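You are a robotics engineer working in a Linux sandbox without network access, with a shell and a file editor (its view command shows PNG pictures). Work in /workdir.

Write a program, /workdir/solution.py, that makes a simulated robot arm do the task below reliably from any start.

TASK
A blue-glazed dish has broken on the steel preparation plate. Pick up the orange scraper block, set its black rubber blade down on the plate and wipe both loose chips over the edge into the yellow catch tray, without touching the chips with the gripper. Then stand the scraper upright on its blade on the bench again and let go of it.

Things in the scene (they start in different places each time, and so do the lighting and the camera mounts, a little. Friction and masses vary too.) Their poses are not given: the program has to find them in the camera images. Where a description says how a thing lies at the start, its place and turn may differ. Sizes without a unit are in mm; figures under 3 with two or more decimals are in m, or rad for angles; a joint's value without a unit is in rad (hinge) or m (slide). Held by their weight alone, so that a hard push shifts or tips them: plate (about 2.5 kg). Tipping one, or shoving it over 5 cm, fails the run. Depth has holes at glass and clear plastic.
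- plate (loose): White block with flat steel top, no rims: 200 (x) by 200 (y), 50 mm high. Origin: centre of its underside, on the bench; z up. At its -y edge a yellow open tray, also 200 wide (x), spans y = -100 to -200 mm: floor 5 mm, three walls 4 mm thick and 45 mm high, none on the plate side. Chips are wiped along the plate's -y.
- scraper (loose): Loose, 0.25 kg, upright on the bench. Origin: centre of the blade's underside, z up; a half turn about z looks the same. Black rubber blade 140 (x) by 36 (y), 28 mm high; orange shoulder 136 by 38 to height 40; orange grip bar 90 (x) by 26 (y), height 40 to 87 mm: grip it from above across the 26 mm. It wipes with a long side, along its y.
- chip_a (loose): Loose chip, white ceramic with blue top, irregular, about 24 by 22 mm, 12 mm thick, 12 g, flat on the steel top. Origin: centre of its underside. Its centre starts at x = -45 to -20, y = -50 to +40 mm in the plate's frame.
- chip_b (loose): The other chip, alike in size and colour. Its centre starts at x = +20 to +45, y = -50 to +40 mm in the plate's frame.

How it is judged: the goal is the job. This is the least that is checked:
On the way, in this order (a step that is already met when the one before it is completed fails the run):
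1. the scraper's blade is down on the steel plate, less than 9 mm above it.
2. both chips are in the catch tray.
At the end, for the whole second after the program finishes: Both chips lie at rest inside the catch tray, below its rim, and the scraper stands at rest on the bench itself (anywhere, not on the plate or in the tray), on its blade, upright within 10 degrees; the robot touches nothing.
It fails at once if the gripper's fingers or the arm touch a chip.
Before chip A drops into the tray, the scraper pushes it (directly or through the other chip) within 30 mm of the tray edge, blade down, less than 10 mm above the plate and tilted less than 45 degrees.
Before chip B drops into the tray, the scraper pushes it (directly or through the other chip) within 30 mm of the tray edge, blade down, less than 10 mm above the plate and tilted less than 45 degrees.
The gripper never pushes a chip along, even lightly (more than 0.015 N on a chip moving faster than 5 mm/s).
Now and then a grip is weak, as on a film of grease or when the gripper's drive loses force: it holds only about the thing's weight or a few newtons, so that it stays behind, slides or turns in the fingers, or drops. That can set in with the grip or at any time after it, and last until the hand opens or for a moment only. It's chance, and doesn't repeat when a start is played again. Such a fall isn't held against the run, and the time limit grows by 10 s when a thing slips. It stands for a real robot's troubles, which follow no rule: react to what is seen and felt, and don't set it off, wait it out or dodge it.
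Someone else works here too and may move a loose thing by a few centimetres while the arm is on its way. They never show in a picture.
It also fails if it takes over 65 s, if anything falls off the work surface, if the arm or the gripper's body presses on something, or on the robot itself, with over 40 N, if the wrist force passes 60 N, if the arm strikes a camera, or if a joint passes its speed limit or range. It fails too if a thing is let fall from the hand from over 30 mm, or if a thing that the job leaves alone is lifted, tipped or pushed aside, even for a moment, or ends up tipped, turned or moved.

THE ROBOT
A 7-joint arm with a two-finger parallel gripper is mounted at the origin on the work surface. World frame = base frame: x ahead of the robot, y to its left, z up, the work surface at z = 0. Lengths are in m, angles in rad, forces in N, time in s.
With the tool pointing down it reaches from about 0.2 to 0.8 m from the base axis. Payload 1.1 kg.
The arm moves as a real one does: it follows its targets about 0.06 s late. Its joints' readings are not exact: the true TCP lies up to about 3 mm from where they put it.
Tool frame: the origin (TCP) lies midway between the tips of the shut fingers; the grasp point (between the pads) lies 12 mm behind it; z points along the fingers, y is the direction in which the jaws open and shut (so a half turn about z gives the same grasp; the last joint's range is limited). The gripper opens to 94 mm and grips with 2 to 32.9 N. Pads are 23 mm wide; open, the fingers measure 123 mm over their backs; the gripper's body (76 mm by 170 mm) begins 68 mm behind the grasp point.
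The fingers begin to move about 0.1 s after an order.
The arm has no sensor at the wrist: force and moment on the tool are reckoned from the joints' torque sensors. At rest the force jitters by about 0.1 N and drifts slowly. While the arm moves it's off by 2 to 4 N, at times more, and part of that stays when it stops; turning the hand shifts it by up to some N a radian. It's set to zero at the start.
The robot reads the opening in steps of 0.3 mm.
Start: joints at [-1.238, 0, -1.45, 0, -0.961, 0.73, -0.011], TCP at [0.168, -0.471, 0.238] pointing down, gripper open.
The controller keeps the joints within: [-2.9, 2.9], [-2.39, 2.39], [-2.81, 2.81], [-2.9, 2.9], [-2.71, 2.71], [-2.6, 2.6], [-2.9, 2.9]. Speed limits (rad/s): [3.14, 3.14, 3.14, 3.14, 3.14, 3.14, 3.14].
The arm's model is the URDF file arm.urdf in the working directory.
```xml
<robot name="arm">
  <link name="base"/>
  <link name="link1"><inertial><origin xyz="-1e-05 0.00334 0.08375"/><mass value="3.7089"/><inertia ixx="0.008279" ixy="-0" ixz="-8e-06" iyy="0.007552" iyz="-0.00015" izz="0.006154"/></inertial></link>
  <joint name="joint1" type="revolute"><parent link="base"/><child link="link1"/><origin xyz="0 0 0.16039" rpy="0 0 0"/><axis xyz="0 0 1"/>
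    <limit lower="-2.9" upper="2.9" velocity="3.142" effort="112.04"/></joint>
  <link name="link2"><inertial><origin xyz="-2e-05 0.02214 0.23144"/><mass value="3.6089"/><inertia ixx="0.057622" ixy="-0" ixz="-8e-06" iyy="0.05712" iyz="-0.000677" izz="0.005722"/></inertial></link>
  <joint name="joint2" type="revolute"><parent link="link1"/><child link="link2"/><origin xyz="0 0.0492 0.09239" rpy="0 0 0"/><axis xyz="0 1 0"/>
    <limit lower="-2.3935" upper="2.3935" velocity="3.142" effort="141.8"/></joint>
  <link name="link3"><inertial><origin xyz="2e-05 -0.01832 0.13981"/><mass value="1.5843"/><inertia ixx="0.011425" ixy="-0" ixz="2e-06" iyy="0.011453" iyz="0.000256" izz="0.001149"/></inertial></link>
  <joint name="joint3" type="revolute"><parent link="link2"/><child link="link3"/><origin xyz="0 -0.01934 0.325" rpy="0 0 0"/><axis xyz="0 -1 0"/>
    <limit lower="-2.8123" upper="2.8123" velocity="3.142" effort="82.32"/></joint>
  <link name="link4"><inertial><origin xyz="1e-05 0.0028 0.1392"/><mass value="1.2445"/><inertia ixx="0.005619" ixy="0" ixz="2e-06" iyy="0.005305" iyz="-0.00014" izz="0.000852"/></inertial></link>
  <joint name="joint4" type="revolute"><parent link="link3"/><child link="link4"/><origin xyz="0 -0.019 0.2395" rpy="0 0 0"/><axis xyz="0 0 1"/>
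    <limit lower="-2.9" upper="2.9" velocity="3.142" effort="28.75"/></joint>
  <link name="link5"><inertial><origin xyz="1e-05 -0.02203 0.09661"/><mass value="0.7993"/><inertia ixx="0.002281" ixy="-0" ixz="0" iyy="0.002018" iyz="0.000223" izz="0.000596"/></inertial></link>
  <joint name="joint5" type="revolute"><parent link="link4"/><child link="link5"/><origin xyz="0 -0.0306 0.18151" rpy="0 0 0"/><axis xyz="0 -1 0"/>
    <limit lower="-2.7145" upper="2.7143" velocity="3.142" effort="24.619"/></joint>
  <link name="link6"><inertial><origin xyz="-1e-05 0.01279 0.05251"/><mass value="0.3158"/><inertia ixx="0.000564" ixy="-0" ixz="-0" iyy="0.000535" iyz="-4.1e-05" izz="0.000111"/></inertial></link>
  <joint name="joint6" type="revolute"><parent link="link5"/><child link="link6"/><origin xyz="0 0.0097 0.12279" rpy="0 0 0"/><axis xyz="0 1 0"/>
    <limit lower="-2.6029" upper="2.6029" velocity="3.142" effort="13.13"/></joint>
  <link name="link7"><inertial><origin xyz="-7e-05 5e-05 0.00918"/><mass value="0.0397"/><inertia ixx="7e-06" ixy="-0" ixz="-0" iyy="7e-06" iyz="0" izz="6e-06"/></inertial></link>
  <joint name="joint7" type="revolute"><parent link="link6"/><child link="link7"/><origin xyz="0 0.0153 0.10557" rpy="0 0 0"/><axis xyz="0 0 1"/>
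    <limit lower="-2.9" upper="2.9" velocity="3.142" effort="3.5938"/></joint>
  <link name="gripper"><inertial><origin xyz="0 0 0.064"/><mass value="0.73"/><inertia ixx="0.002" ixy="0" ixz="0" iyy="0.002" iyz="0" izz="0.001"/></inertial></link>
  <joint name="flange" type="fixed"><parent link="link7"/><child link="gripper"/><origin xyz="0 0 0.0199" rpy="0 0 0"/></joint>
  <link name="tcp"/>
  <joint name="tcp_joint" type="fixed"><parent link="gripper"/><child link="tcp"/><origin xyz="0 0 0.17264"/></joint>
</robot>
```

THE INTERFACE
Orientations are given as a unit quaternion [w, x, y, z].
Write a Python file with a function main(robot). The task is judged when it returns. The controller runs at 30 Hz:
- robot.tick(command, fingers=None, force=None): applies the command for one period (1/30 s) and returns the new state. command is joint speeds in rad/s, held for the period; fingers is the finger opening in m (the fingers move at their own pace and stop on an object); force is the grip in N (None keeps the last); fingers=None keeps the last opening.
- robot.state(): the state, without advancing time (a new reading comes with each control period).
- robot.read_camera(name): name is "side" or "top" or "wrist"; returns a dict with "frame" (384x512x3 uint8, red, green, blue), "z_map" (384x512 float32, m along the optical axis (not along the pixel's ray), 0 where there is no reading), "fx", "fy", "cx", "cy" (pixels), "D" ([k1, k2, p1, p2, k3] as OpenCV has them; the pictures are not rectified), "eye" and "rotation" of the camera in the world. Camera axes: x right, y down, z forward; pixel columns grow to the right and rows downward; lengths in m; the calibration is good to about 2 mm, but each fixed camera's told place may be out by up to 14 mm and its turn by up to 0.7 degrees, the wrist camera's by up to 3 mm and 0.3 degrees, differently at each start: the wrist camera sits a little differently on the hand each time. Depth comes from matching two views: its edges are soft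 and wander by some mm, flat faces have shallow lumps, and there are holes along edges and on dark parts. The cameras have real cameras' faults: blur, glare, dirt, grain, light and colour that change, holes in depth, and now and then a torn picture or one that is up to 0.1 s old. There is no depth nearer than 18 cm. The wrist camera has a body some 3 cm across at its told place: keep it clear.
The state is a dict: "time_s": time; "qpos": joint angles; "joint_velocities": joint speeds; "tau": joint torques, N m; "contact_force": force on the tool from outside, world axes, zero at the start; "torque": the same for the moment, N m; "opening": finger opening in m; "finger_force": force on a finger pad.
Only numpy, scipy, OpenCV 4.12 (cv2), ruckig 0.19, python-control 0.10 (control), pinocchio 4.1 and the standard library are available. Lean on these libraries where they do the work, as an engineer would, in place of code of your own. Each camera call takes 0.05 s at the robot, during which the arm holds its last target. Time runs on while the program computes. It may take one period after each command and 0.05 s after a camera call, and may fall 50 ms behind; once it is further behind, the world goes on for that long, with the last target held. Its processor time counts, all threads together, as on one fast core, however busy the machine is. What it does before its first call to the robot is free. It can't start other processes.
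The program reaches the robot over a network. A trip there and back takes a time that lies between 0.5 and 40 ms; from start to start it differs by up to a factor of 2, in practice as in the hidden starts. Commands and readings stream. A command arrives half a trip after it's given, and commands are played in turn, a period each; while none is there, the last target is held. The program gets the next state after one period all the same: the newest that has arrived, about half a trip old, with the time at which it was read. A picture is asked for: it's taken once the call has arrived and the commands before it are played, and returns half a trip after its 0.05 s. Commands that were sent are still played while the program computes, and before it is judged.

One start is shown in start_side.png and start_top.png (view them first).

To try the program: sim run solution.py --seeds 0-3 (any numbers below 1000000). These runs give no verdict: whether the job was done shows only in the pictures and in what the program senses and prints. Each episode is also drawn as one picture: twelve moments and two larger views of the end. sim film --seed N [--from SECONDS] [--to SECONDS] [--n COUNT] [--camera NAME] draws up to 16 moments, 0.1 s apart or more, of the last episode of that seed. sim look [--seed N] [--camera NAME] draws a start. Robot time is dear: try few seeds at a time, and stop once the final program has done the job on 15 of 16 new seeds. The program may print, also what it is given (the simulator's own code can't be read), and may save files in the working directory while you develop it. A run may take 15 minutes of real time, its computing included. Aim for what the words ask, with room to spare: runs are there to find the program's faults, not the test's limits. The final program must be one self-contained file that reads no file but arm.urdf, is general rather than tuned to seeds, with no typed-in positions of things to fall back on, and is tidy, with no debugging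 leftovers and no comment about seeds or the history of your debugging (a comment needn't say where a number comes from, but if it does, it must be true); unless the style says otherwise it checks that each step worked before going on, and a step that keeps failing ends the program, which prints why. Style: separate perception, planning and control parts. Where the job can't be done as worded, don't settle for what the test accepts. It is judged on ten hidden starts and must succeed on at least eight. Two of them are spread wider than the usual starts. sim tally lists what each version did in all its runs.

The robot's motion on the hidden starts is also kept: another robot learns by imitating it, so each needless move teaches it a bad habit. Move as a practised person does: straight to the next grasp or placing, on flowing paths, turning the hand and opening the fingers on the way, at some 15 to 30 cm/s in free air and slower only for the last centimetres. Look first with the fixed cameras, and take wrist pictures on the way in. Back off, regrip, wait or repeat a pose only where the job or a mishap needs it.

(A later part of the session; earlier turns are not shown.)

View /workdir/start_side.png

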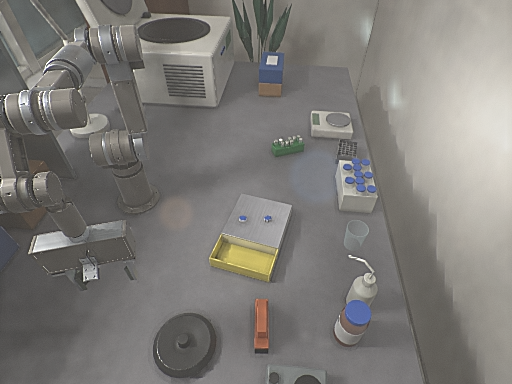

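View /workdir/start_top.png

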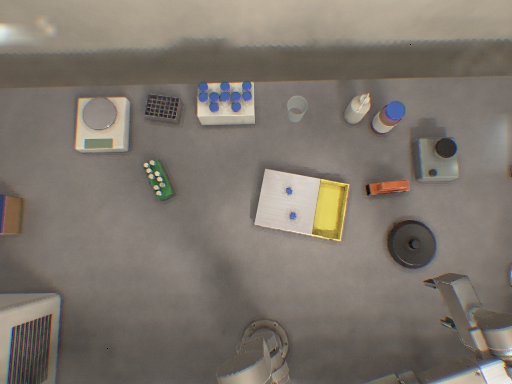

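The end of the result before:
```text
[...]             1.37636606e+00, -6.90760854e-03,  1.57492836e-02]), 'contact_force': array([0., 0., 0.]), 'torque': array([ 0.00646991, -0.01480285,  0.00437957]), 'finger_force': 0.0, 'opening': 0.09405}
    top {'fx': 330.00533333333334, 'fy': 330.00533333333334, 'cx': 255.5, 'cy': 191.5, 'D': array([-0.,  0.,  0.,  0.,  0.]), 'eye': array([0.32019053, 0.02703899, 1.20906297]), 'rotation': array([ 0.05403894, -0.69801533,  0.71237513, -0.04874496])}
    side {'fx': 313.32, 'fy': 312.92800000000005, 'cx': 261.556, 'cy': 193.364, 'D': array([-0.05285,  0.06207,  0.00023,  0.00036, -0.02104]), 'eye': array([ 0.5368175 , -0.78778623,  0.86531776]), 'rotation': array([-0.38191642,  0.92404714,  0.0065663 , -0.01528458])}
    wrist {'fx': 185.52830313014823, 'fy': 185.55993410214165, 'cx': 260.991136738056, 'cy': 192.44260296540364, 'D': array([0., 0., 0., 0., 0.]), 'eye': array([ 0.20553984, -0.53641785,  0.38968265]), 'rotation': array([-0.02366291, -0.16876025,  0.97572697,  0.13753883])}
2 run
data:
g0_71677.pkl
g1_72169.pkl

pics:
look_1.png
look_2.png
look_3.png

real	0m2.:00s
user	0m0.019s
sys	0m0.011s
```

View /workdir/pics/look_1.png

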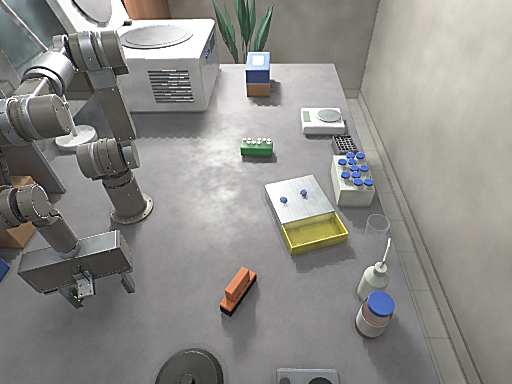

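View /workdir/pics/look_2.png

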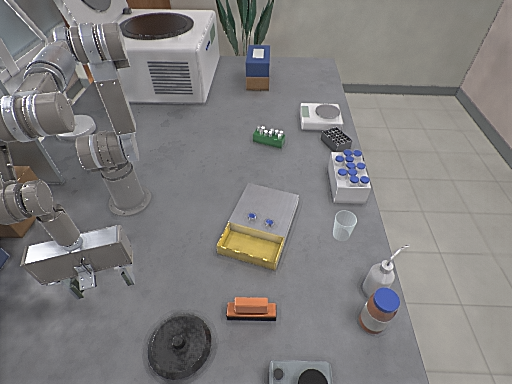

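```bash
cd /workdir; cat > grab.py <<'E'
import pickle, time, os, numpy as np
def main(robot):
    s=robot.state()
    d={n:robot.read_camera(n) for n in ("top","side","wrist")}
    d['state']=s
    k=int(d['top']['eye'][0]*1e6)
    pickle.dump(d,open(f'data/g_{k}.pkl','wb'))
    print(k)
E
sim run grab.py --seeds 2-11 | grep -v peaks | tr -d '\n'; ls data
cat > mont.py <<'E'
import pickle,glob,cv2,numpy as np
fs=sorted(glob.glob('data/g*.pkl'));print(fs)
ims=[pickle.load(open(f,'rb'))['top']['frame'][...,::-1] for f in fs]
cv2.imwrite('pics/m.png',np.vstack([np.hstack(ims[i:i+3]) for i in range(0,12,3)]))
d=pickle.load(open(fs[0],'rb'))
rows=[]
for n in('top','side','wrist'):
    z=d[n]['z_map'];v=cv2.applyColorMap(cv2.normalize(np.clip(z,np.percentile(z[z>0],2),np.percentile(z,80)),None,0,255,cv2.NORM_MINMAX).astype('u1'),cv2.COLORMAP_TURBO);v[z==0]=0
    rows.append(np.vstack([d[n]['frame'][...,::-1],v]))
cv2.imwrite('pics/d.png',np.hstack(rows))
E
python3 mont.py
```

View /workdir/pics/m.png

View /workdir/pics/d.png

```text
seed 2: ran (1.45 s)  printed:    338633seed 3: ran (1.45 s)  printed:    350731seed 4: ran (1.45 s)  printed:    322887seed 5: ran (1.45 s)  printed:    334297seed 6: ran (1.45 s)  printed:    357926seed 7: ran (1.45 s)  printed:    314975seed 8: ran (1.45 s)  printed:    356120seed 9: ran (1.45 s)  printed:    339775seed 10: ran (1.45 s)  printed:    361757seed 11: ran (1.45 s)  printed:    32694310 rung0_71677.pkl
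g1_72169.pkl
g_314975.pkl
g_322887.pkl
g_326943.pkl
g_334297.pkl
g_338633.pkl
g_339775.pkl
g_350731.pkl
g_356120.pkl
g_357926.pkl
g_361757.pkl
['data/g0_71677.pkl', 'data/g1_72169.pkl', 'data/g_314975.pkl', 'data/g_322887.pkl', 'data/g_326943.pkl', 'data/g_334297.pkl', 'data/g_338633.pkl', 'data/g_339775.pkl', 'data/g_350731.pkl', 'data/g_356120.pkl', 'data/g_357926.pkl', 'data/g_361757.pkl']
```

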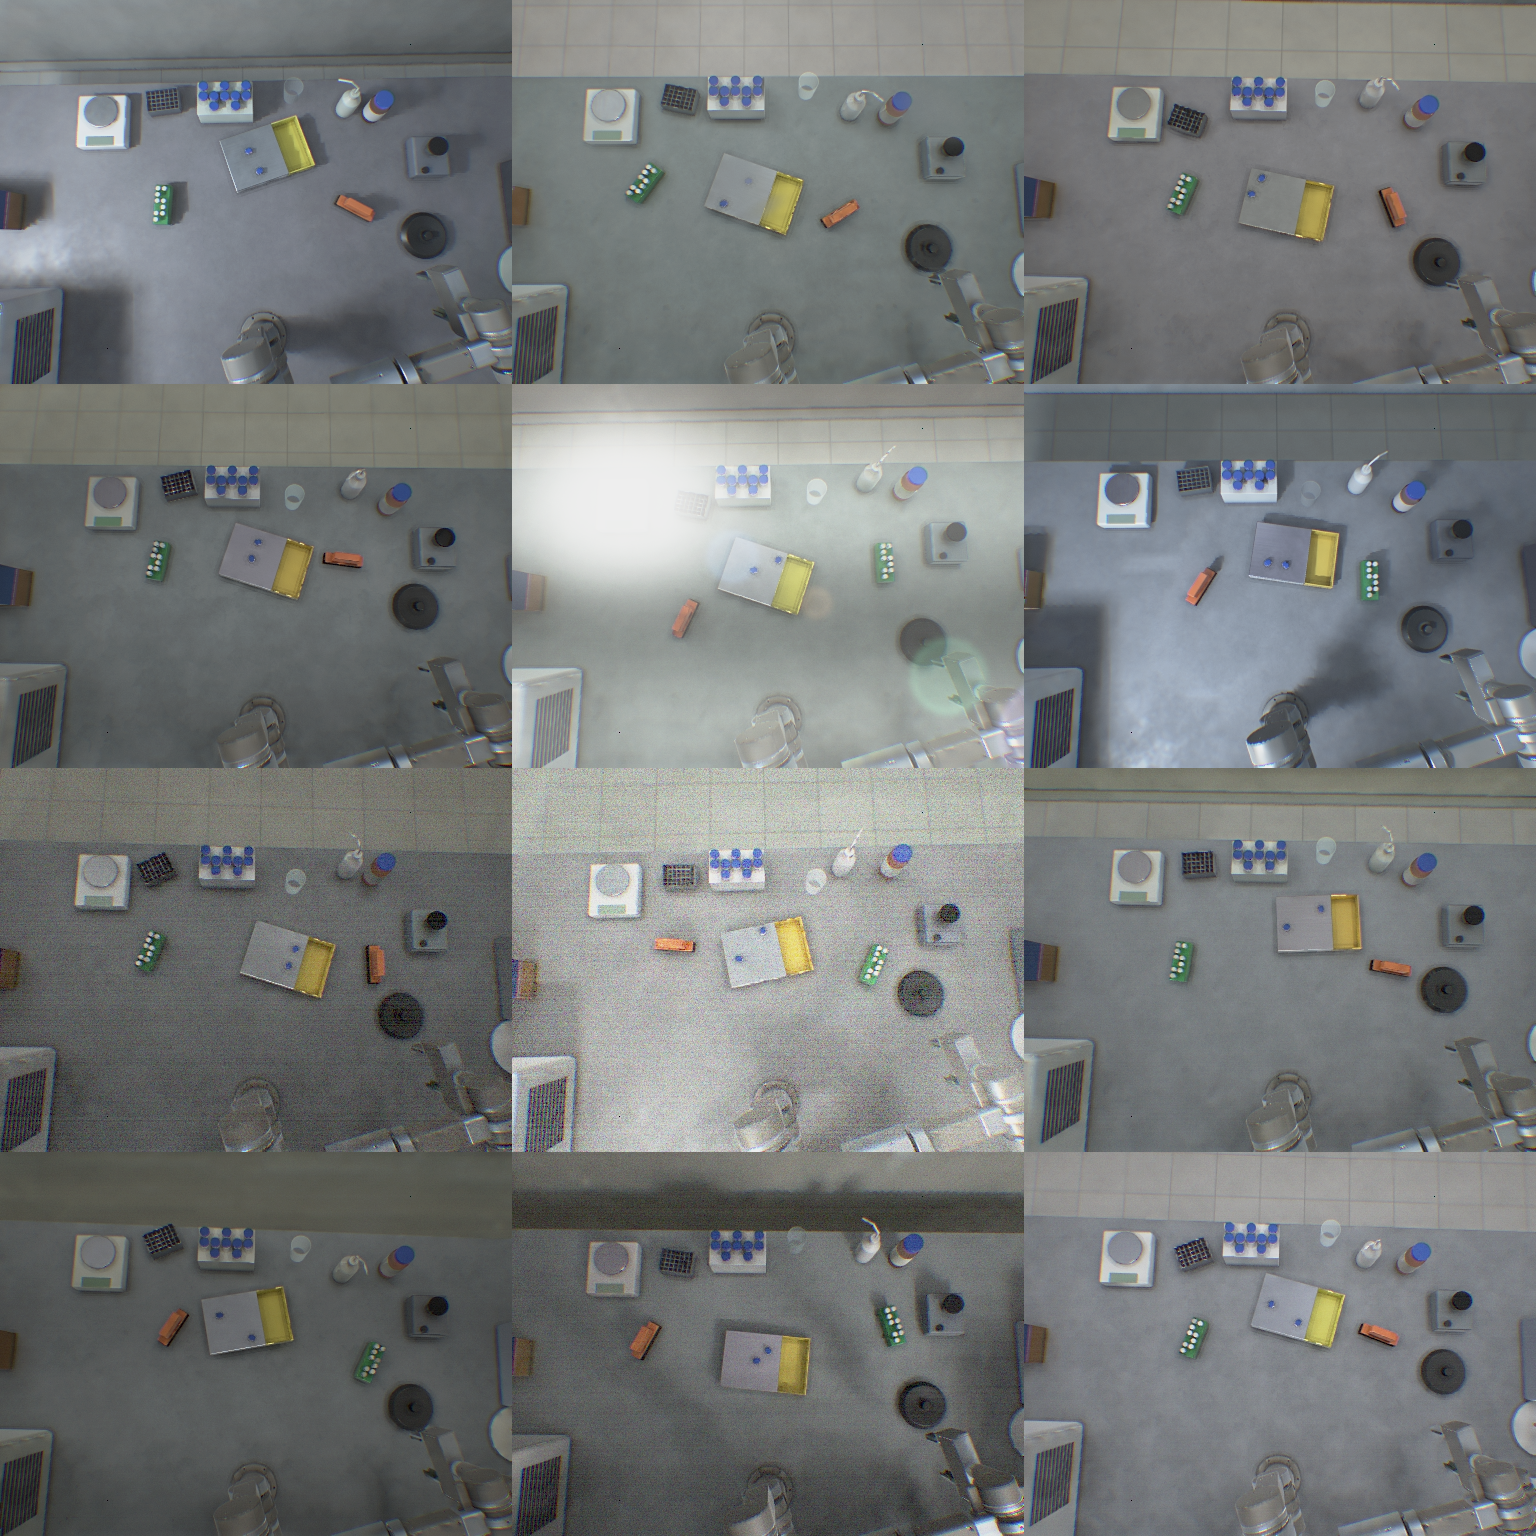

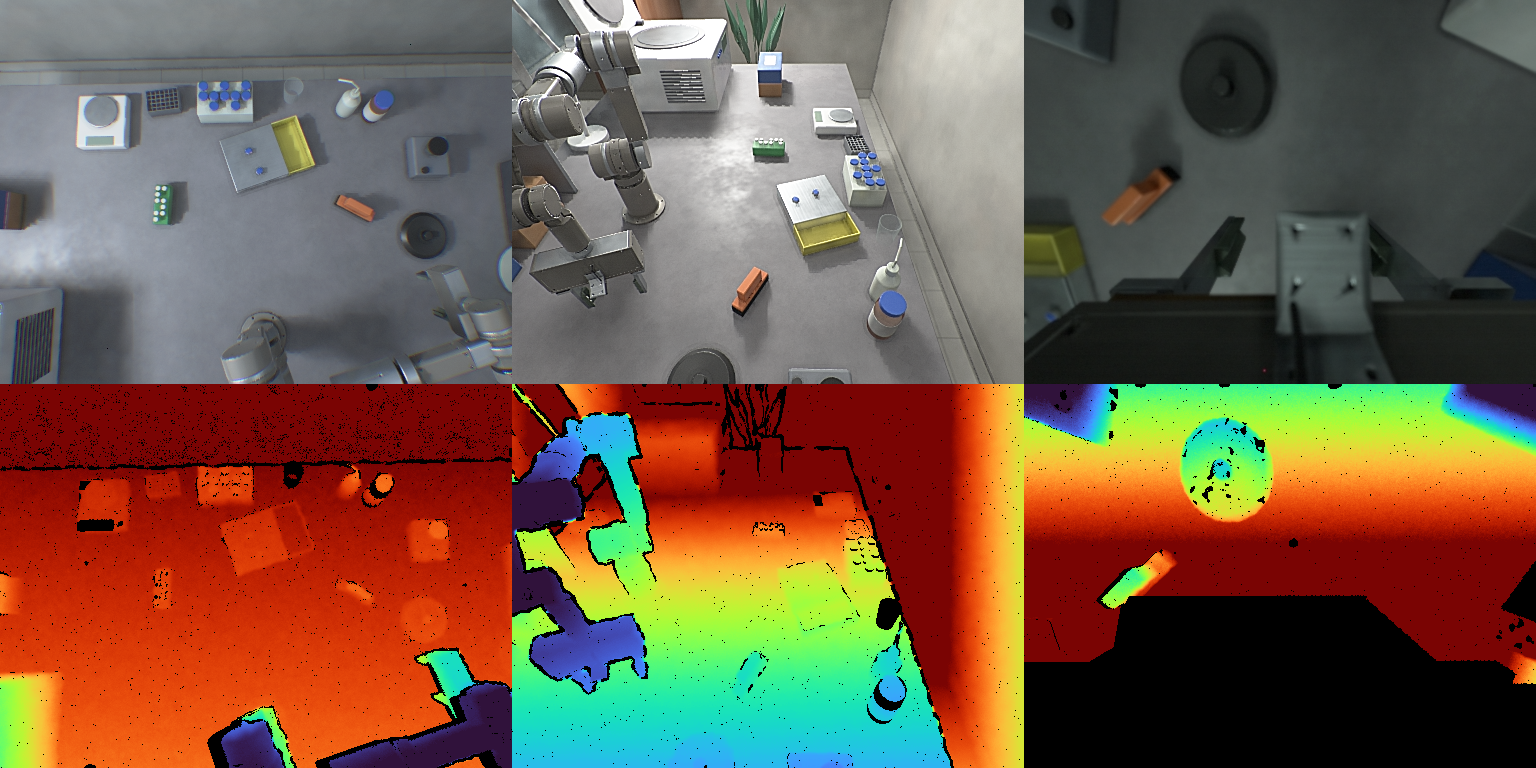

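```bash
cd /workdir; cat > ortho.py <<'E'
import pickle,glob,cv2,numpy as np
from scipy.spatial.transform import Rotation as Rot
def RK(c):
    q=c['rotation'];return Rot.from_quat([*q[1:],q[0]]).as_matrix(),np.array([[c['fx'],0,c['cx']],[0,c['fy'],c['cy']],[0,0,1]])
def cloud(c):
    R,K=RK(c);u,v=np.meshgrid(np.arange(512.),np.arange(384.))
    n=cv2.undistortPoints(np.stack([u,v],-1).reshape(-1,1,2),K,c['D']).reshape(384,512,2)
    P=(np.dstack([n,np.ones((384,512))])*c['z_map'][...,None])@R.T+c['eye'];P[c['z_map']==0]=np.nan;return P
def ortho(c,img,x0,y0,h,z,n=300):
    R,K=RK(c);g=np.linspace(h,-h,n);Y,X=np.meshgrid(g+y0,g+x0)
    p=(np.stack([X,Y,X*0+z],-1).reshape(-1,3)-c['eye'])@R
    uv=cv2.projectPoints(p,np.zeros(3),np.zeros(3),K,c['D'])[0].reshape(n,n,2).astype('f4')
    return cv2.remap(img,uv,None,cv2.INTER_LINEAR)
if __name__=='__main__':
  fs=sorted(glob.glob('data/g*.pkl'));T=[]
  for f in fs:
    d=pickle.load(open(f,'rb'));t=[]
    for n in('top','side'):
        c=d[n];P=cloud(c)
        m=(abs(P[...,2])<.03)&(P[...,0]>.1)&(P[...,0]<.75)&(abs(P[...,1])<.5);Q=P[m]
        for i in range(4):
            A=np.c_[Q[:,0]-.45,Q[:,1],Q[:,0]*0+1];k=np.linalg.lstsq(A,Q[:,2],rcond=None)[0];r=Q[:,2]-A@k;Q=Q[abs(r)<2.5*r.std()]
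        print(f,n,k.round(4),r.std().round(4))
        t.append(ortho(c,c['frame'][...,::-1].copy(),.5,0,.2,.055+k[2],250))
        hm=cv2.applyColorMap(np.clip(np.nan_to_num(P[...,2]-k[2]+.01,nan=0)/.1*255,0,255).astype('u1'),cv2.COLORMAP_TURBO)
        t.append(ortho(c,hm,.5,0,.2,.055+k[2],250))
    T.append(np.hstack(t))
  cv2.imwrite('pics/m.png',np.vstack([np.hstack(T[i:i+2]) for i in range(0,12,2)]))
E
python3 ortho.py
```

View /workdir/pics/m.png

```text
data/g0_71677.pkl top [-0.0024  0.0106 -0.0003] 0.0033
data/g0_71677.pkl side [-0.0049 -0.0014 -0.0094] 0.0023
data/g1_72169.pkl top [-0.0026  0.0014  0.0061] 0.0033
data/g1_72169.pkl side [-0.0102  0.0067 -0.0037] 0.0022
data/g_314975.pkl top [ 0.0089 -0.0002 -0.0057] 0.0034
data/g_314975.pkl side [-0.0012  0.0016  0.0067] 0.0023
data/g_322887.pkl top [-0.0039  0.0012 -0.0091] 0.0035
data/g_322887.pkl side [-0.0058  0.0064  0.0003] 0.0024
data/g_326943.pkl top [-0.0068 -0.0015 -0.0024] 0.0034
data/g_326943.pkl side [0.0006 0.0031 0.0102] 0.0024
data/g_334297.pkl top [-0.0006  0.0001 -0.0067] 0.0033
data/g_334297.pkl side [0.0023 0.0067 0.0051] 0.0023
data/g_338633.pkl top [0.0049 0.0026 0.0097] 0.0034
data/g_338633.pkl side [ 0.0086  0.0056 -0.0026] 0.0024
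data/g_339775.pkl top [ 0.0023 -0.0015  0.0049] 0.0034
data/g_339775.pkl side [-0.0054  0.0097 -0.0089] 0.0023
data/g_350731.pkl top [-0.0016 -0.008   0.0053] 0.0033
data/g_350731.pkl side [ 0.0037 -0.0119 -0.0149] 0.0024
data/g_356120.pkl top [ 0.0006 -0.0011  0.0039] 0.0033
data/g_356120.pkl side [-0.0032 -0.0057 -0.0043] 0.0024
data/g_357926.pkl top [ 0.0019 -0.0088  0.0035] 0.0033
data/g_357926.pkl side [ 0.0084 -0.0005  0.0055] 0.0022
data/g_361757.pkl top [-0.0016  0.0091 -0.009 ] 0.0034
data/g_361757.pkl side [-0.0056  0.0087  0.0123] 0.0022
```

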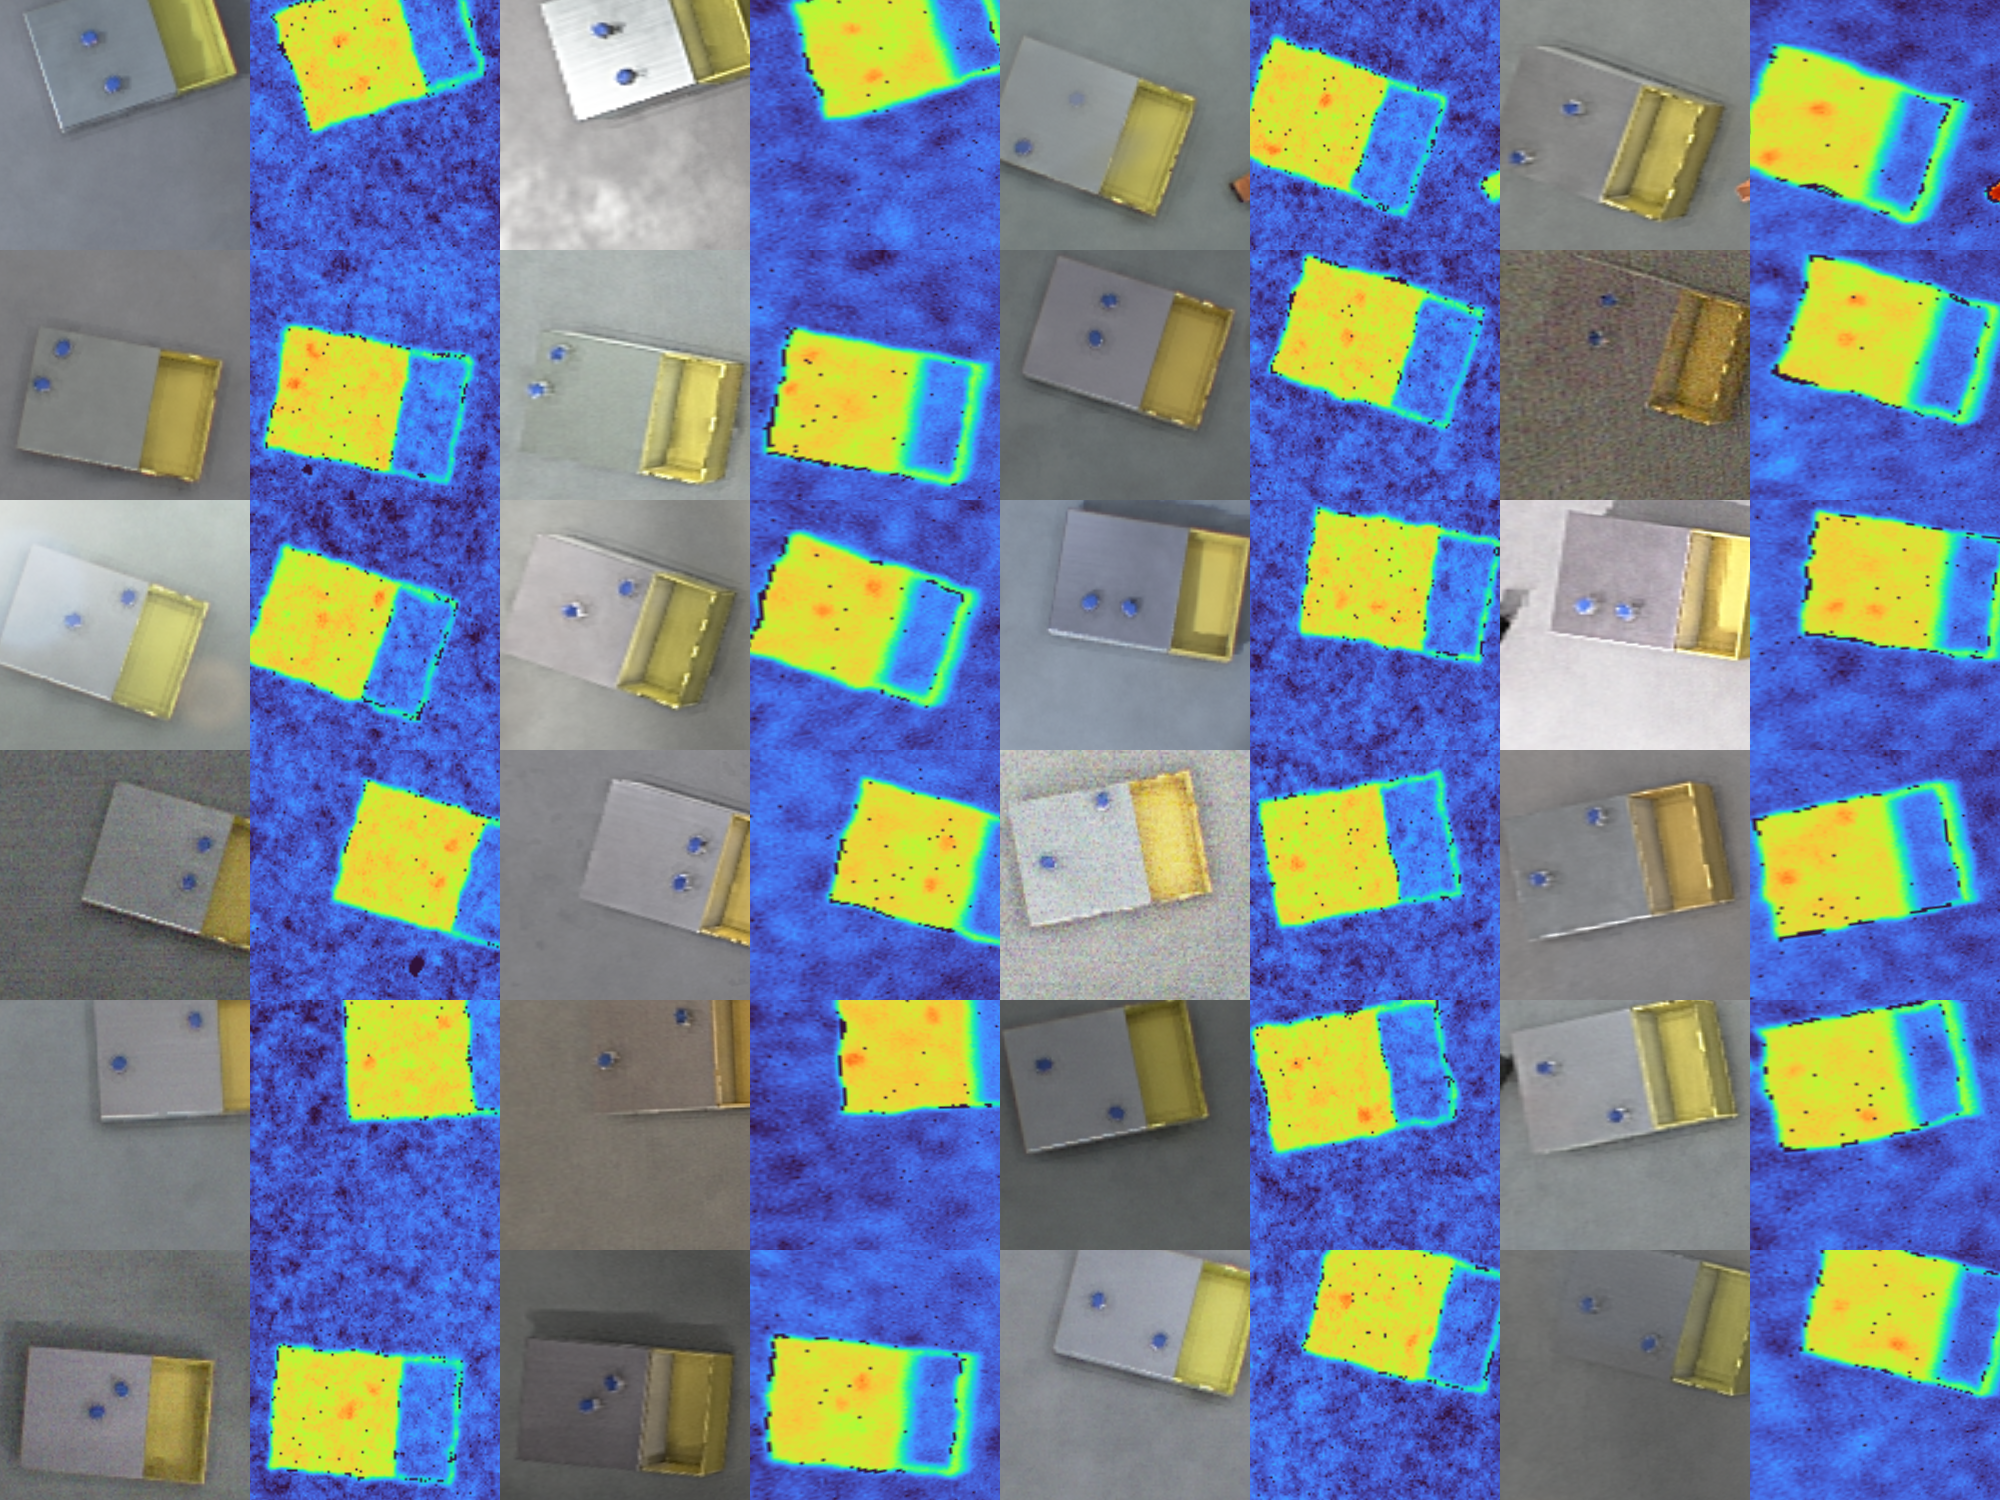

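```bash
cd /workdir; cat > col.py <<'E'
from ortho import *
fs=sorted(glob.glob('data/g*.pkl'));T=[]
for f in fs:
    d=pickle.load(open(f,'rb'));t=[]
    for n in('top','side'):
        c=d[n];P=cloud(c)
        m=(abs(P[...,2])<.02)&(P[...,0]>.1)&(P[...,0]<.75)&(abs(P[...,1])<.5)
        im=cv2.GaussianBlur(c['frame'].astype('f4'),(0,0),1.0);w=np.median(im[m],0);im=im/w.astype('f4')
        h=cv2.cvtColor(im,cv2.COLOR_RGB2HSV);H,S=h[...,0],h[...,1]
        o=((H<28)|(H>350))&(S>.28);y=(H>=30)&(H<75)&(S>.25)
        reach=(P[...,0]>.2)&(P[...,0]<.7)&(abs(P[...,1])<.5)
        print(n,w.round(),'or',np.percentile(H[o&reach],[10,50,90]).round(),np.median(S[o&reach]).round(2),'ye',np.percentile(H[y&reach],[10,50,90]).round(),np.median(S[y&reach]).round(2))
        v=(c['frame'][...,::-1]*.6).astype('u1');v[o]=(0,0,255);v[y]=(0,255,255);t.append(v)
    T.append(np.hstack(t))
cv2.imwrite('pics/m.png',cv2.resize(np.vstack([np.hstack(T[i:i+2]) for i in range(0,12,2)]),None,fx=.8,fy=.8,interpolation=cv2.INTER_AREA))
import pinocchio as pin
m=pin.buildModelFromUrdf('arm.urdf');D=m.createData();q=d['state']['qpos'];pin.framesForwardKinematics(m,D,q);M=D.oMf[m.getFrameId('tcp')];print(M)
R,K=RK(d['wrist']);print(M.rotation.T@(d['wrist']['eye']-M.translation),M.rotation.T@R)
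E
python3 col.py
```

View /workdir/pics/m.png

```text
top [121. 126. 134.] or [17. 20. 21.] 0.57 ye [54. 56. 57.] 0.53
side [148. 146. 145.] or [18. 19. 21.] 0.52 ye [55. 56. 57.] 0.48
top [117. 125. 124.] or [14. 19. 21.] 0.53 ye [44. 48. 48.] 0.52
side [129. 132. 129.] or [17. 19. 21.] 0.54 ye [46. 48. 49.] 0.48
top [118. 118. 120.] or [13. 21. 24.] 0.5 ye [46. 49. 50.] 0.55
side [161. 167. 165.] or [19. 21. 23.] 0.52 ye [47. 50. 51.] 0.46
top [100. 105. 105.] or [11. 16. 17.] 0.54 ye [39. 43. 44.] 0.56
side [107. 102.  91.] or [14. 17. 21.] 0.58 ye [39. 43. 46.] 0.51
top [153. 160. 153.] or [ 9. 11. 13.] 0.35 ye [51. 53. 53.] 0.39
side [155. 155. 150.] or [14. 15. 16.] 0.47 ye [51. 53. 54.] 0.43
top [134. 144. 157.] or [11. 16. 19.] 0.51 ye [42. 45. 46.] 0.56
side [191. 187. 188.] or [16. 18. 23.] 0.55 ye [44. 48. 58.] 0.46
top [94. 95. 94.] or [12. 20. 24.] 0.54 ye [40. 45. 48.] 0.55
side [126. 126. 129.] or [18. 20. 21.] 0.54 ye [43. 45. 46.] 0.51
top [173. 174. 171.] or [15. 21. 26.] 0.48 ye [42. 47. 51.] 0.49
side [130. 128. 128.] or [17. 18. 20.] 0.52 ye [41. 43. 44.] 0.47
top [121. 125. 127.] or [14. 19. 21.] 0.55 ye [41. 43. 43.] 0.55
side [117. 111. 102.] or [18. 20. 21.] 0.58 ye [42. 43. 44.] 0.53
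top [87. 89. 89.] or [13. 19. 22.] 0.54 ye [48. 49. 50.] 0.56
side [134. 139. 140.] or [18. 19. 20.] 0.5 ye [48. 49. 50.] 0.47
top [104. 106. 105.] or [12. 20. 23.] 0.56 ye [43. 46. 48.] 0.54
side [86. 87. 84.] or [18. 20. 21.] 0.58 ye [44. 47. 48.] 0.54
top [129. 133. 137.] or [12. 17. 20.] 0.54 ye [53. 55. 56.] 0.51
side [103. 103. 102.] or [15. 17. 18.] 0.46 ye [53. 54. 55.] 0.41
  R =
   -0.336157     0.941806 -0.000492596
    0.941804     0.336157   0.00176486
  0.00182775  0.000129341    -0.999998
  p =  0.167971 -0.470476  0.237661

[-0.07445472  0.01323455 -0.15215559] [[ 3.39968169e-04  9.61549616e-01  2.74631061e-01]
 [-9.99999935e-01  2.95010537e-04  2.05005502e-04]
 [ 1.16103905e-04 -2.74631113e-01  9.61549655e-01]]
```

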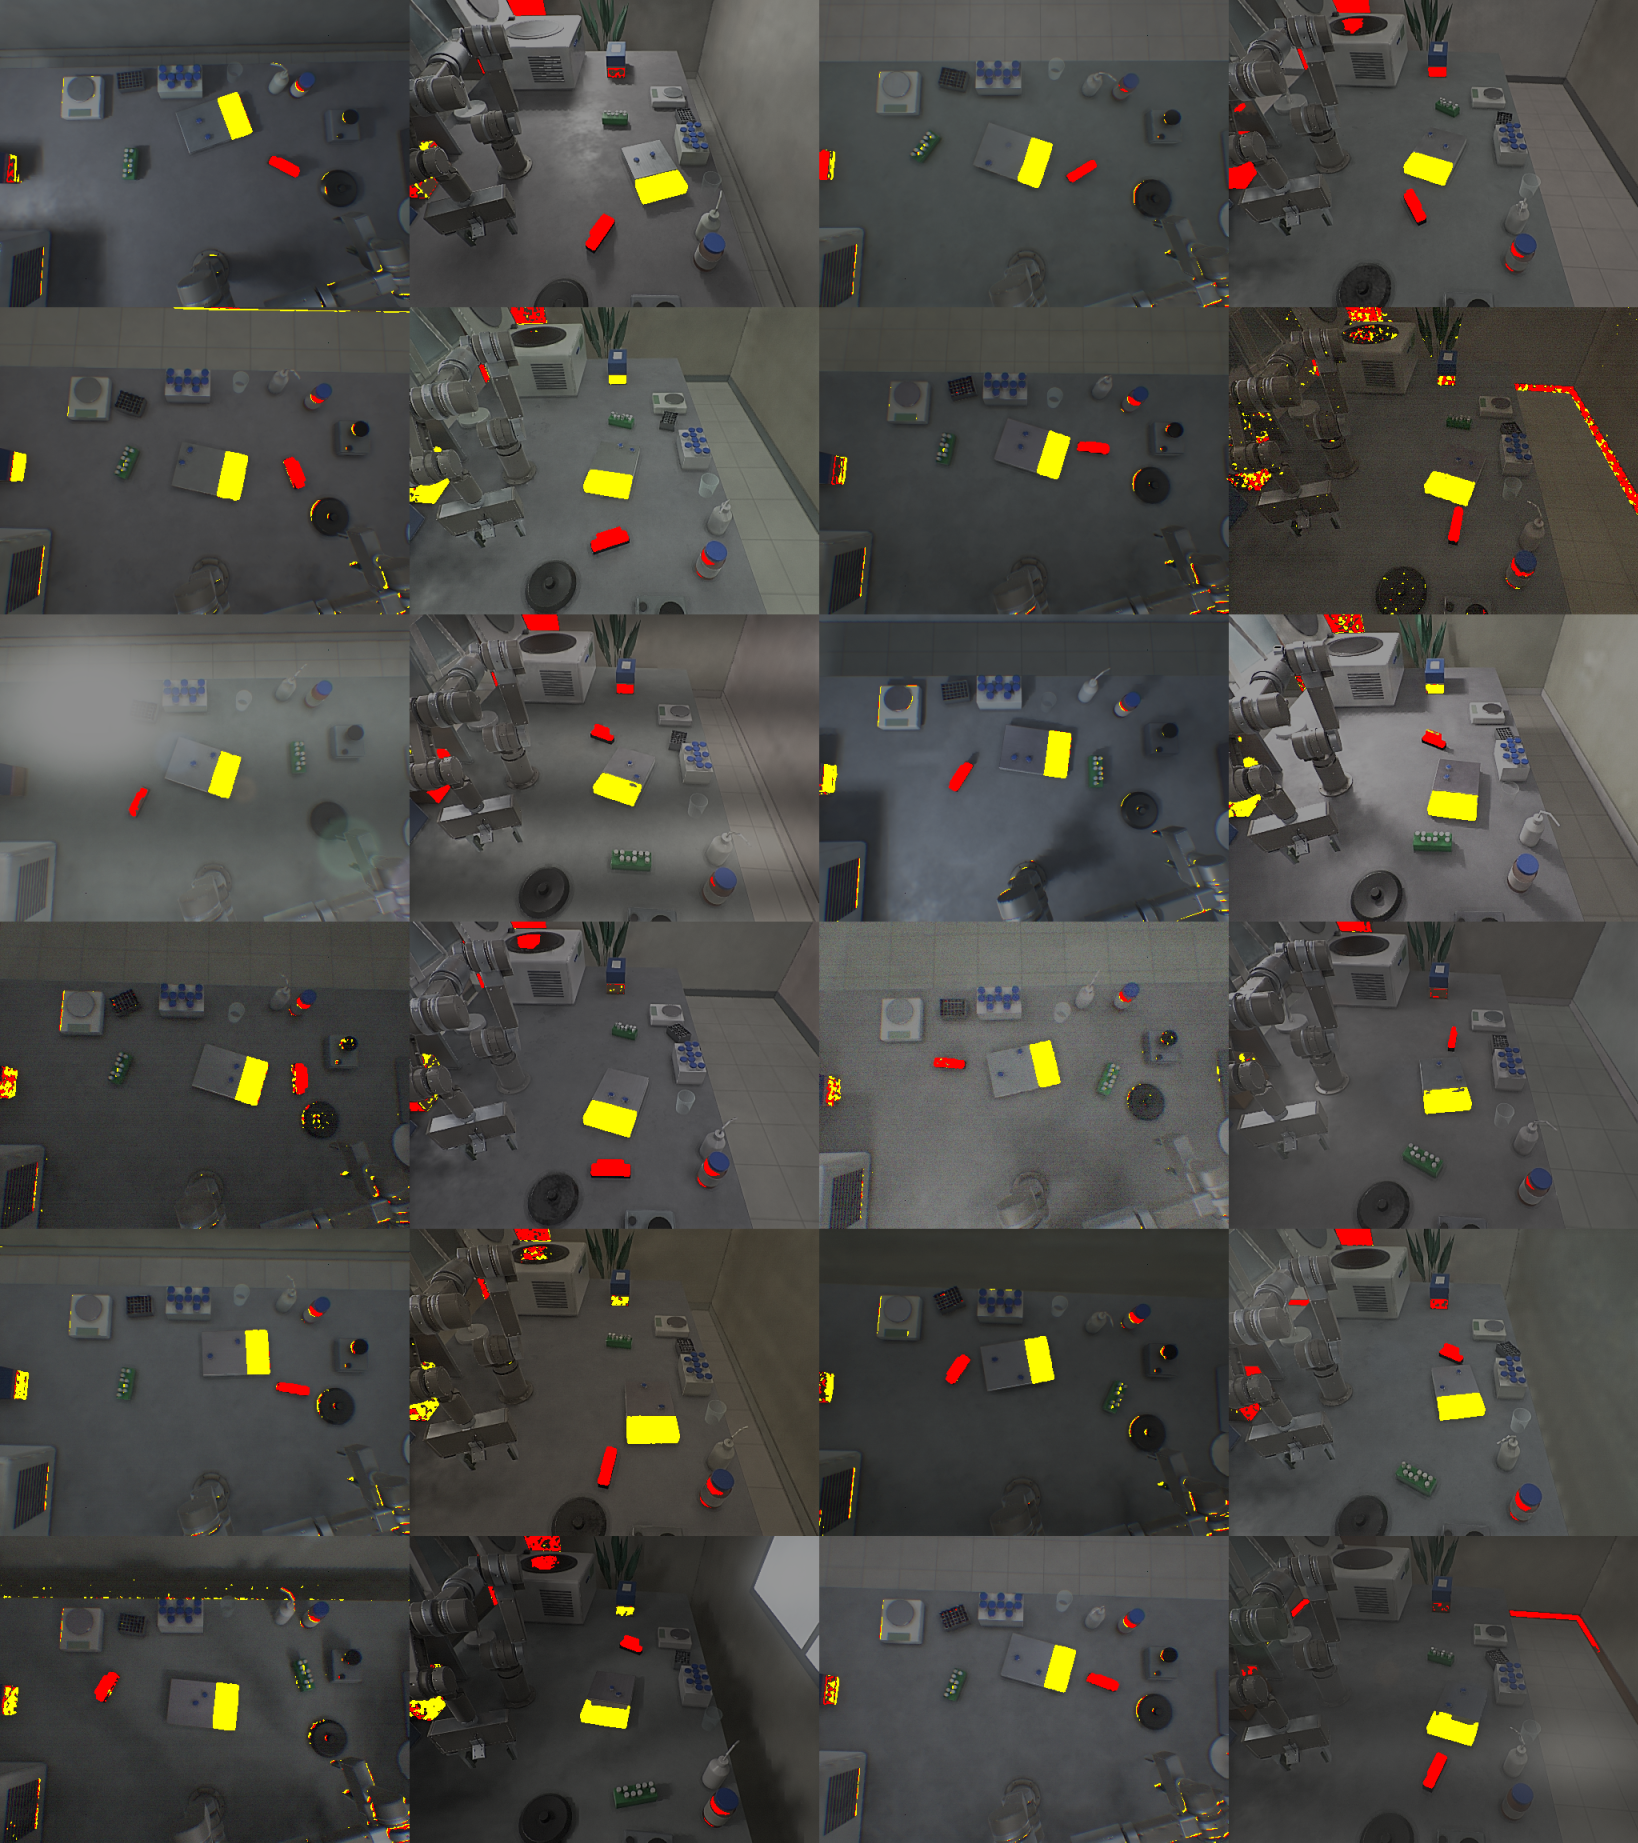

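```bash
cd /workdir; mkdir -p parts; cat > parts/a_head.py <<'E'
"""Wipe two chips off a steel plate into its catch tray with a scraper block.

Four parts: perception (pictures to poses), planning (poses to grasps, strokes
and parking places), control (smooth, guarded arm motion) and the task itself.

Flat poses are (x, y, yaw). A hand pose is (x, y, z, yaw) of the TCP with the
fingers pointing down; the hand frame has z up, the jaws along y and the wrist
camera on its +x side. Units are m, rad, N and s.
"""
import itertools
from dataclasses import dataclass

import cv2
import numpy as np
import pinocchio as pin
import ruckig
from scipy.optimize import least_squares
from scipy.spatial.transform import Rotation

cv2.setNumThreads(1)

PLATE_HALF = 0.100
PLATE_TOP = 0.050
TRAY_LENGTH = 0.100
TRAY_FLOOR = 0.005
TRAY_RIM = 0.045
CHIP_RADIUS = 0.014
CHIP_HEIGHT = 0.012
BLADE_HALF_LENGTH = 0.070
BLADE_HALF_WIDTH = 0.018
SCRAPER_HEIGHT = 0.087
BAR_WIDTH = 0.026
# The scraper's orange boxes: half length, half width, bottom, top.
ORANGE_BOXES = ((0.068, 0.019, 0.028, 0.040), (0.045, 0.013, 0.040, 0.087))
REACH = (0.20, 0.80)


class Failure(Exception):
    """The job cannot go on; the message says why."""


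def wrap(angle, period=2 * np.pi):
    return (angle + period / 2) % period - period / 2


def rot2(yaw):
    c, s = np.cos(yaw), np.sin(yaw)
    return np.array([[c, -s], [s, c]])


def to_world(pose, xy):
    return np.asarray(xy) @ rot2(pose[-1]).T + pose[:2]


def to_local(pose, xy):
    return (np.asarray(xy) - pose[:2]) @ rot2(pose[-1])


def placement(x, y, z, yaw):
    return pin.SE3(pin.rpy.rpyToMatrix(0.0, 0.0, yaw), np.array([x, y, z]))


def box_distance(points, centre, half):
    """Signed distance of points from an axis-aligned box, in 2D or 3D."""
    d = np.abs(points - centre) - half
    return np.linalg.norm(np.maximum(d, 0), axis=-1) + np.minimum(d.max(axis=-1), 0)


E
cat > parts/b_perc.py <<'E'
# =============================================================================
# Perception
# =============================================================================

class View:
    """One picture, levelled and white-balanced on the bench top."""

    STRIDE = 2
    _rays = {}

    def __init__(self, name, shot):
        self.name = name
        self.K = np.array([[shot["fx"], 0, shot["cx"]], [0, shot["fy"], shot["cy"]], [0, 0, 1]])
        self.D = np.asarray(shot["D"], float)
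        self.R = Rotation.from_quat(np.roll(shot["rotation"], -1)).as_matrix()
        self.eye = np.array(shot["eye"], float)
        self.told = pin.SE3(self.R, self.eye)
        self.depth = shot["z_map"]
        if name not in self._rays:
            rows, cols = self.depth.shape
            pixels = np.dstack(np.meshgrid(np.arange(0, cols, self.STRIDE),
                                           np.arange(0, rows, self.STRIDE)))
            self._rays[name] = self.rays(pixels).reshape(*pixels.shape[:2], 3).astype(np.float32)
        depth = self.thin(self.depth)
        local = self._rays[name] * np.where(depth > 0, depth, np.nan)[..., None]
        self._level(local[::3, ::3].reshape(-1, 3))
        self.points = local @ self.R.T.astype(np.float32) + self.eye.astype(np.float32)

        rgb = cv2.GaussianBlur(shot["frame"], (5, 5), 1.0)
        bench = self.thin(rgb)[::3, ::3][np.abs(self.points[::3, ::3, 2]) < 0.01]
        grey = np.median(bench if len(bench) > 100 else rgb.reshape(-1, 3), axis=0) + 1.0
        self.rgb = cv2.transform(rgb.astype(np.float32), np.diag(1 / grey))
        hue, saturation, value = cv2.split(cv2.cvtColor(self.rgb, cv2.COLOR_RGB2HSV))
        vivid = (saturation > 0.28) & (value > 0.3)
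        self.orange = vivid & ((hue < 30) | (hue > 350))
        self.yellow = vivid & (hue > 34) & (hue < 75)

    def _level(self, local):
        """Correct the camera's told height, and a fixed camera's tilt, by the bench plane."""
        p = local @ self.R.T + self.eye
        p = p[(np.abs(p[:, 2]) < 0.03) & (np.hypot(p[:, 0], p[:, 1]) < REACH[1])]
        if len(p) < 200:
            return
        A = np.column_stack([p[:, :2] - self.eye[:2], np.ones(len(p))])
        plane = np.array([0, 0, np.median(p[:, 2])])
        for band in (0.012, 0.007, 0.005):
            near = np.abs(p[:, 2] - A @ plane) < band
            plane = np.linalg.lstsq(A[near], p[near, 2], rcond=None)[0]
        if self.name == "wrist":
            self.eye[2] -= np.median(p[near, 2])
        else:
            self.R = Rotation.from_rotvec([-plane[1], plane[0], 0]).as_matrix() @ self.R
            self.eye[2] -= plane[2]

    def thin(self, image):
        """The pixels of an image that self.points stand for."""
        return image[::self.STRIDE, ::self.STRIDE]

    def rays(self, pixels):
        flat = cv2.undistortPoints(pixels.reshape(-1, 1, 2).astype(float), self.K, self.D)[:, 0]
        return np.column_stack([flat, np.ones(len(flat))])

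    def rectify(self, pose, grid, height):
        """Colours on a level grid given in a flat pose's frame, and which of them are in sight."""
        xy = to_world(pose, grid.reshape(-1, 2))
        p = (np.column_stack([xy, np.full(len(xy), height)]) - self.eye) @ self.R
        x, y = p[:, 0] / p[:, 2], p[:, 1] / p[:, 2]
        r2 = x * x + y * y
        radial = 1 + r2 * (self.D[0] + r2 * (self.D[1] + r2 * self.D[4]))
        uv = np.column_stack([x, y]) * radial[:, None] * np.diag(self.K)[:2] + self.K[:2, 2]
        uv = uv.reshape(grid.shape).astype(np.float32)
        depth = cv2.remap(self.depth, uv, None, cv2.INTER_NEAREST)
        clear = depth > p[:, 2].reshape(depth.shape) - 0.025
        clear = cv2.morphologyEx(clear.astype(np.uint8), cv2.MORPH_CLOSE, np.ones((9, 9), np.uint8))
        return cv2.remap(self.rgb, uv, None, cv2.INTER_LINEAR), clear > 0


def blobs(mask, min_area):
    """The connected patches of a mask, largest first."""
    mask = cv2.morphologyEx(mask.astype(np.uint8), cv2.MORPH_OPEN, np.ones((3, 3), np.uint8))
    _, labels, stats, _ = cv2.connectedComponentsWithStats(mask)
    areas = stats[1:, cv2.CC_STAT_AREA]
    return [labels == i + 1 for i in np.argsort(-areas)[:8] if areas[i] >= min_area]


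def sample(rows, count):
    return rows[np.linspace(0, len(rows) - 1, min(count, len(rows))).astype(int)]


def finite(points):
    return points[np.isfinite(points[..., 2])]


# ---- Scraper ----------------------------------------------------------------

ORANGE_CORNERS = np.array([list(itertools.product((-a, a), (-b, b), (low, high)))
                           for a, b, low, high in ORANGE_BOXES])


def outline_of(view, mask):
    """Points on a mask's outline, on the camera's unit image plane."""
    contours, _ = cv2.findContours(mask.astype(np.uint8), cv2.RETR_EXTERNAL, cv2.CHAIN_APPROX_NONE)
    return view.rays(sample(np.vstack(contours)[:, 0], 160))[:, :2]


def outline_error(view, outline, in_camera):
    """Pixels by which outline points lie outside the orange silhouette of a scraper pose."""
    distances = []
    for corners in ORANGE_CORNERS @ in_camera.rotation.T + in_camera.translation:
        flat = corners[:, :2] / np.maximum(corners[:, 2:], 0.01)
        hull = flat[cv2.convexHull(flat.astype(np.float32), returnPoints=False)[:, 0]]
        edges = np.roll(hull, -1, axis=0) - hull
        normals = edges[:, ::-1] * (1, -1) / (np.linalg.norm(edges, axis=1)[:, None] + 1e-12)
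        distances.append((outline @ normals.T - (hull * normals).sum(axis=1)).max(axis=1))
    return np.minimum(*distances) * view.K[0, 0]


def fit_outline(view, outline, in_camera, start, scale):
    """Fit the parameters of in_camera(parameters); returns them and the share of outline matched."""
    def error(p):
        return outline_error(view, outline, in_camera(p))

    p = np.array(start, float)
    for loss, width in (("soft_l1", 2.0), ("cauchy", 1.0)):
        p = least_squares(error, p, loss=loss, f_scale=width, x_scale=scale,
                          max_nfev=10, xtol=1e-4, ftol=1e-3).x
    return p, np.mean(np.abs(error(p)) < 2.0)


def long_axis(xy):
    axis = np.linalg.eigh(np.cov(xy.T))[1][:, 1]
    return np.arctan2(axis[1], axis[0])


E
cat > t1.py <<'E'
import pickle,glob,time
exec(open('parts/a_head.py').read()+open('parts/b_perc.py').read())
for f in sorted(glob.glob('data/g*.pkl')):
    d=pickle.load(open(f,'rb'))
    for n in('top','side','wrist'):
        t=time.time();v=View(n,d[n]);t1=time.time()
        for b in blobs(v.orange,60):
            p=finite(v.points[v.thin(b)])
            if len(p)<10: continue
            c=np.median(p,0)
            if not(.2<np.hypot(*c[:2])<.85 and 0<c[2]<.15):continue
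            t2=time.time()
            cam=pin.SE3(v.R,v.eye).inverse()
            q,s=fit_outline(v,outline_of(v,b),lambda p:cam*placement(p[0],p[1],0,p[2]),[c[0],c[1],long_axis(p[:,:2])],[.01,.01,.1])
            print(f[5:],n,c.round(3),q[:2].round(4),round(wrap(q[2],np.pi),3),round(s,2),b.sum(),'ms',int((t1-t)*1e3),int((time.time()-t2)*1e3))
E
OMP_NUM_THREADS=1 python3 t1.py
```

```text
g0_71677.pkl top [ 0.429 -0.328  0.045] [ 0.4298 -0.3326] 1.058 1.0 537 ms 12 9
g0_71677.pkl side [ 0.442 -0.358  0.057] [ 0.4431 -0.344 ] 1.06 1.0 774 ms 9 5
g0_71677.pkl side [-0.317 -0.151  0.038] [-0.2913 -0.1672] -0.874 0.54 308 ms 9 5
g0_71677.pkl side [-0.345 -0.189  0.061] [-0.3311 -0.1655] -1.269 0.49 132 ms 9 8
g0_71677.pkl wrist [ 0.422 -0.356  0.073] [ 0.4373 -0.3357] 1.059 1.0 2024 ms 9 6
g1_72169.pkl top [ 0.426 -0.234  0.053] [ 0.4297 -0.2454] -1.043 1.0 461 ms 3 5
g1_72169.pkl side [-0.319 -0.173  0.05 ] [-0.3184 -0.1586] 1.404 0.53 880 ms 3 6
g1_72169.pkl side [ 0.43  -0.273  0.056] [ 0.4236 -0.2509] -1.046 1.0 594 ms 3 4
g1_72169.pkl wrist [ 0.429 -0.276  0.087] [ 0.4188 -0.2425] -1.048 0.97 2381 ms 3 5
g_314975.pkl top [ 0.444 -0.358  0.045] [ 0.4465 -0.3635] 0.414 0.99 632 ms 4 5
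g_314975.pkl side [ 0.45  -0.369  0.048] [ 0.4527 -0.3632] 0.361 1.0 876 ms 2 5
g_314975.pkl wrist [ 0.437 -0.371  0.067] [ 0.4526 -0.3615] 0.367 1.0 1964 ms 3 5
g_322887.pkl top [ 0.558 -0.284  0.047] [ 0.5641 -0.285 ] 1.459 1.0 504 ms 3 5
g_322887.pkl side [ 0.57  -0.329  0.059] [ 0.5713 -0.2971] 1.457 1.0 536 ms 3 4
g_322887.pkl side [-0.32  -0.191  0.052] [-0.3159 -0.2041] 0.789 0.4 204 ms 3 6
g_322887.pkl wrist [ 0.559 -0.298  0.061] [ 0.5711 -0.2855] 1.432 1.0 2936 ms 3 5
g_326943.pkl top [0.351 0.329 0.071] [0.3501 0.3292] -0.557 0.59 336 ms 3 5
g_326943.pkl side [0.354 0.311 0.054] [0.3514 0.3214] -0.49 1.0 361 ms 2 4
g_326943.pkl side [-0.316 -0.177  0.035] [-0.2929 -0.1848] -1.062 0.44 321 ms 2 6
g_334297.pkl top [0.454 0.291 0.053] [0.4593 0.2933] -0.559 1.0 524 ms 3 5
g_334297.pkl side [0.454 0.278 0.045] [0.4505 0.2845] -0.624 0.85 346 ms 2 4
g_338633.pkl top [ 0.496 -0.416  0.052] [ 0.4969 -0.4238] -0.016 1.0 518 ms 2 5
g_338633.pkl side [ 0.495 -0.427  0.053] [ 0.4968 -0.4173] 0.035 1.0 941 ms 2 5
g_338633.pkl side [-0.346 -0.186  0.035] [-0.3876 -0.223 ] 0.849 0.63 157 ms 2 6
g_338633.pkl side [-0.315 -0.167  0.034] [-0.3084 -0.148 ] 0.466 0.32 68 ms 2 7
g_338633.pkl wrist [ 0.471 -0.429  0.07 ] [ 0.483  -0.4214] 0.05 0.89 2289 ms 3 6
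g_339775.pkl top [0.571 0.353 0.061] [0.5779 0.3596] 1.458 0.96 432 ms 4 4
g_339775.pkl side [0.556 0.329 0.049] [0.5564 0.3607] 1.528 1.0 212 ms 2 5
g_350731.pkl top [ 0.463 -0.349  0.054] [ 0.4644 -0.3572] 1.428 1.0 472 ms 4 4
g_350731.pkl side [ 0.466 -0.371  0.062] [ 0.4642 -0.3484] 1.413 1.0 707 ms 3 5
g_350731.pkl side [-0.34  -0.171  0.069] [-0.3    -0.2033] -0.621 0.68 74 ms 3 7
g_350731.pkl wrist [ 0.45  -0.371  0.065] [ 0.4607 -0.357 ] 1.392 1.0 2603 ms 4 7
g_356120.pkl top [0.549 0.292 0.045] [0.5523 0.2961] -0.541 1.0 587 ms 3 4
g_356120.pkl side [0.554 0.286 0.05 ] [0.5536 0.2932] -0.581 1.0 392 ms 2 4
g_356120.pkl side [-0.319 -0.172  0.039] [-0.3006 -0.1879] -0.615 0.53 319 ms 2 5
g_357926.pkl top [0.506 0.448 0.057] [0.508  0.4555] -0.496 0.96 583 ms 2 5
g_357926.pkl side [0.517 0.445 0.042] [0.5171 0.4463] -0.491 1.0 373 ms 2 4
g_361757.pkl top [ 0.52  -0.36   0.054] [ 0.5242 -0.3629] 1.239 1.0 516 ms 3 4
g_361757.pkl side [ 0.523 -0.369  0.058] [ 0.5247 -0.3477] 1.25 1.0 655 ms 2 6
g_361757.pkl wrist [ 0.512 -0.361  0.065] [ 0.5239 -0.3495] 1.21 0.99 2771 ms 5 6
```

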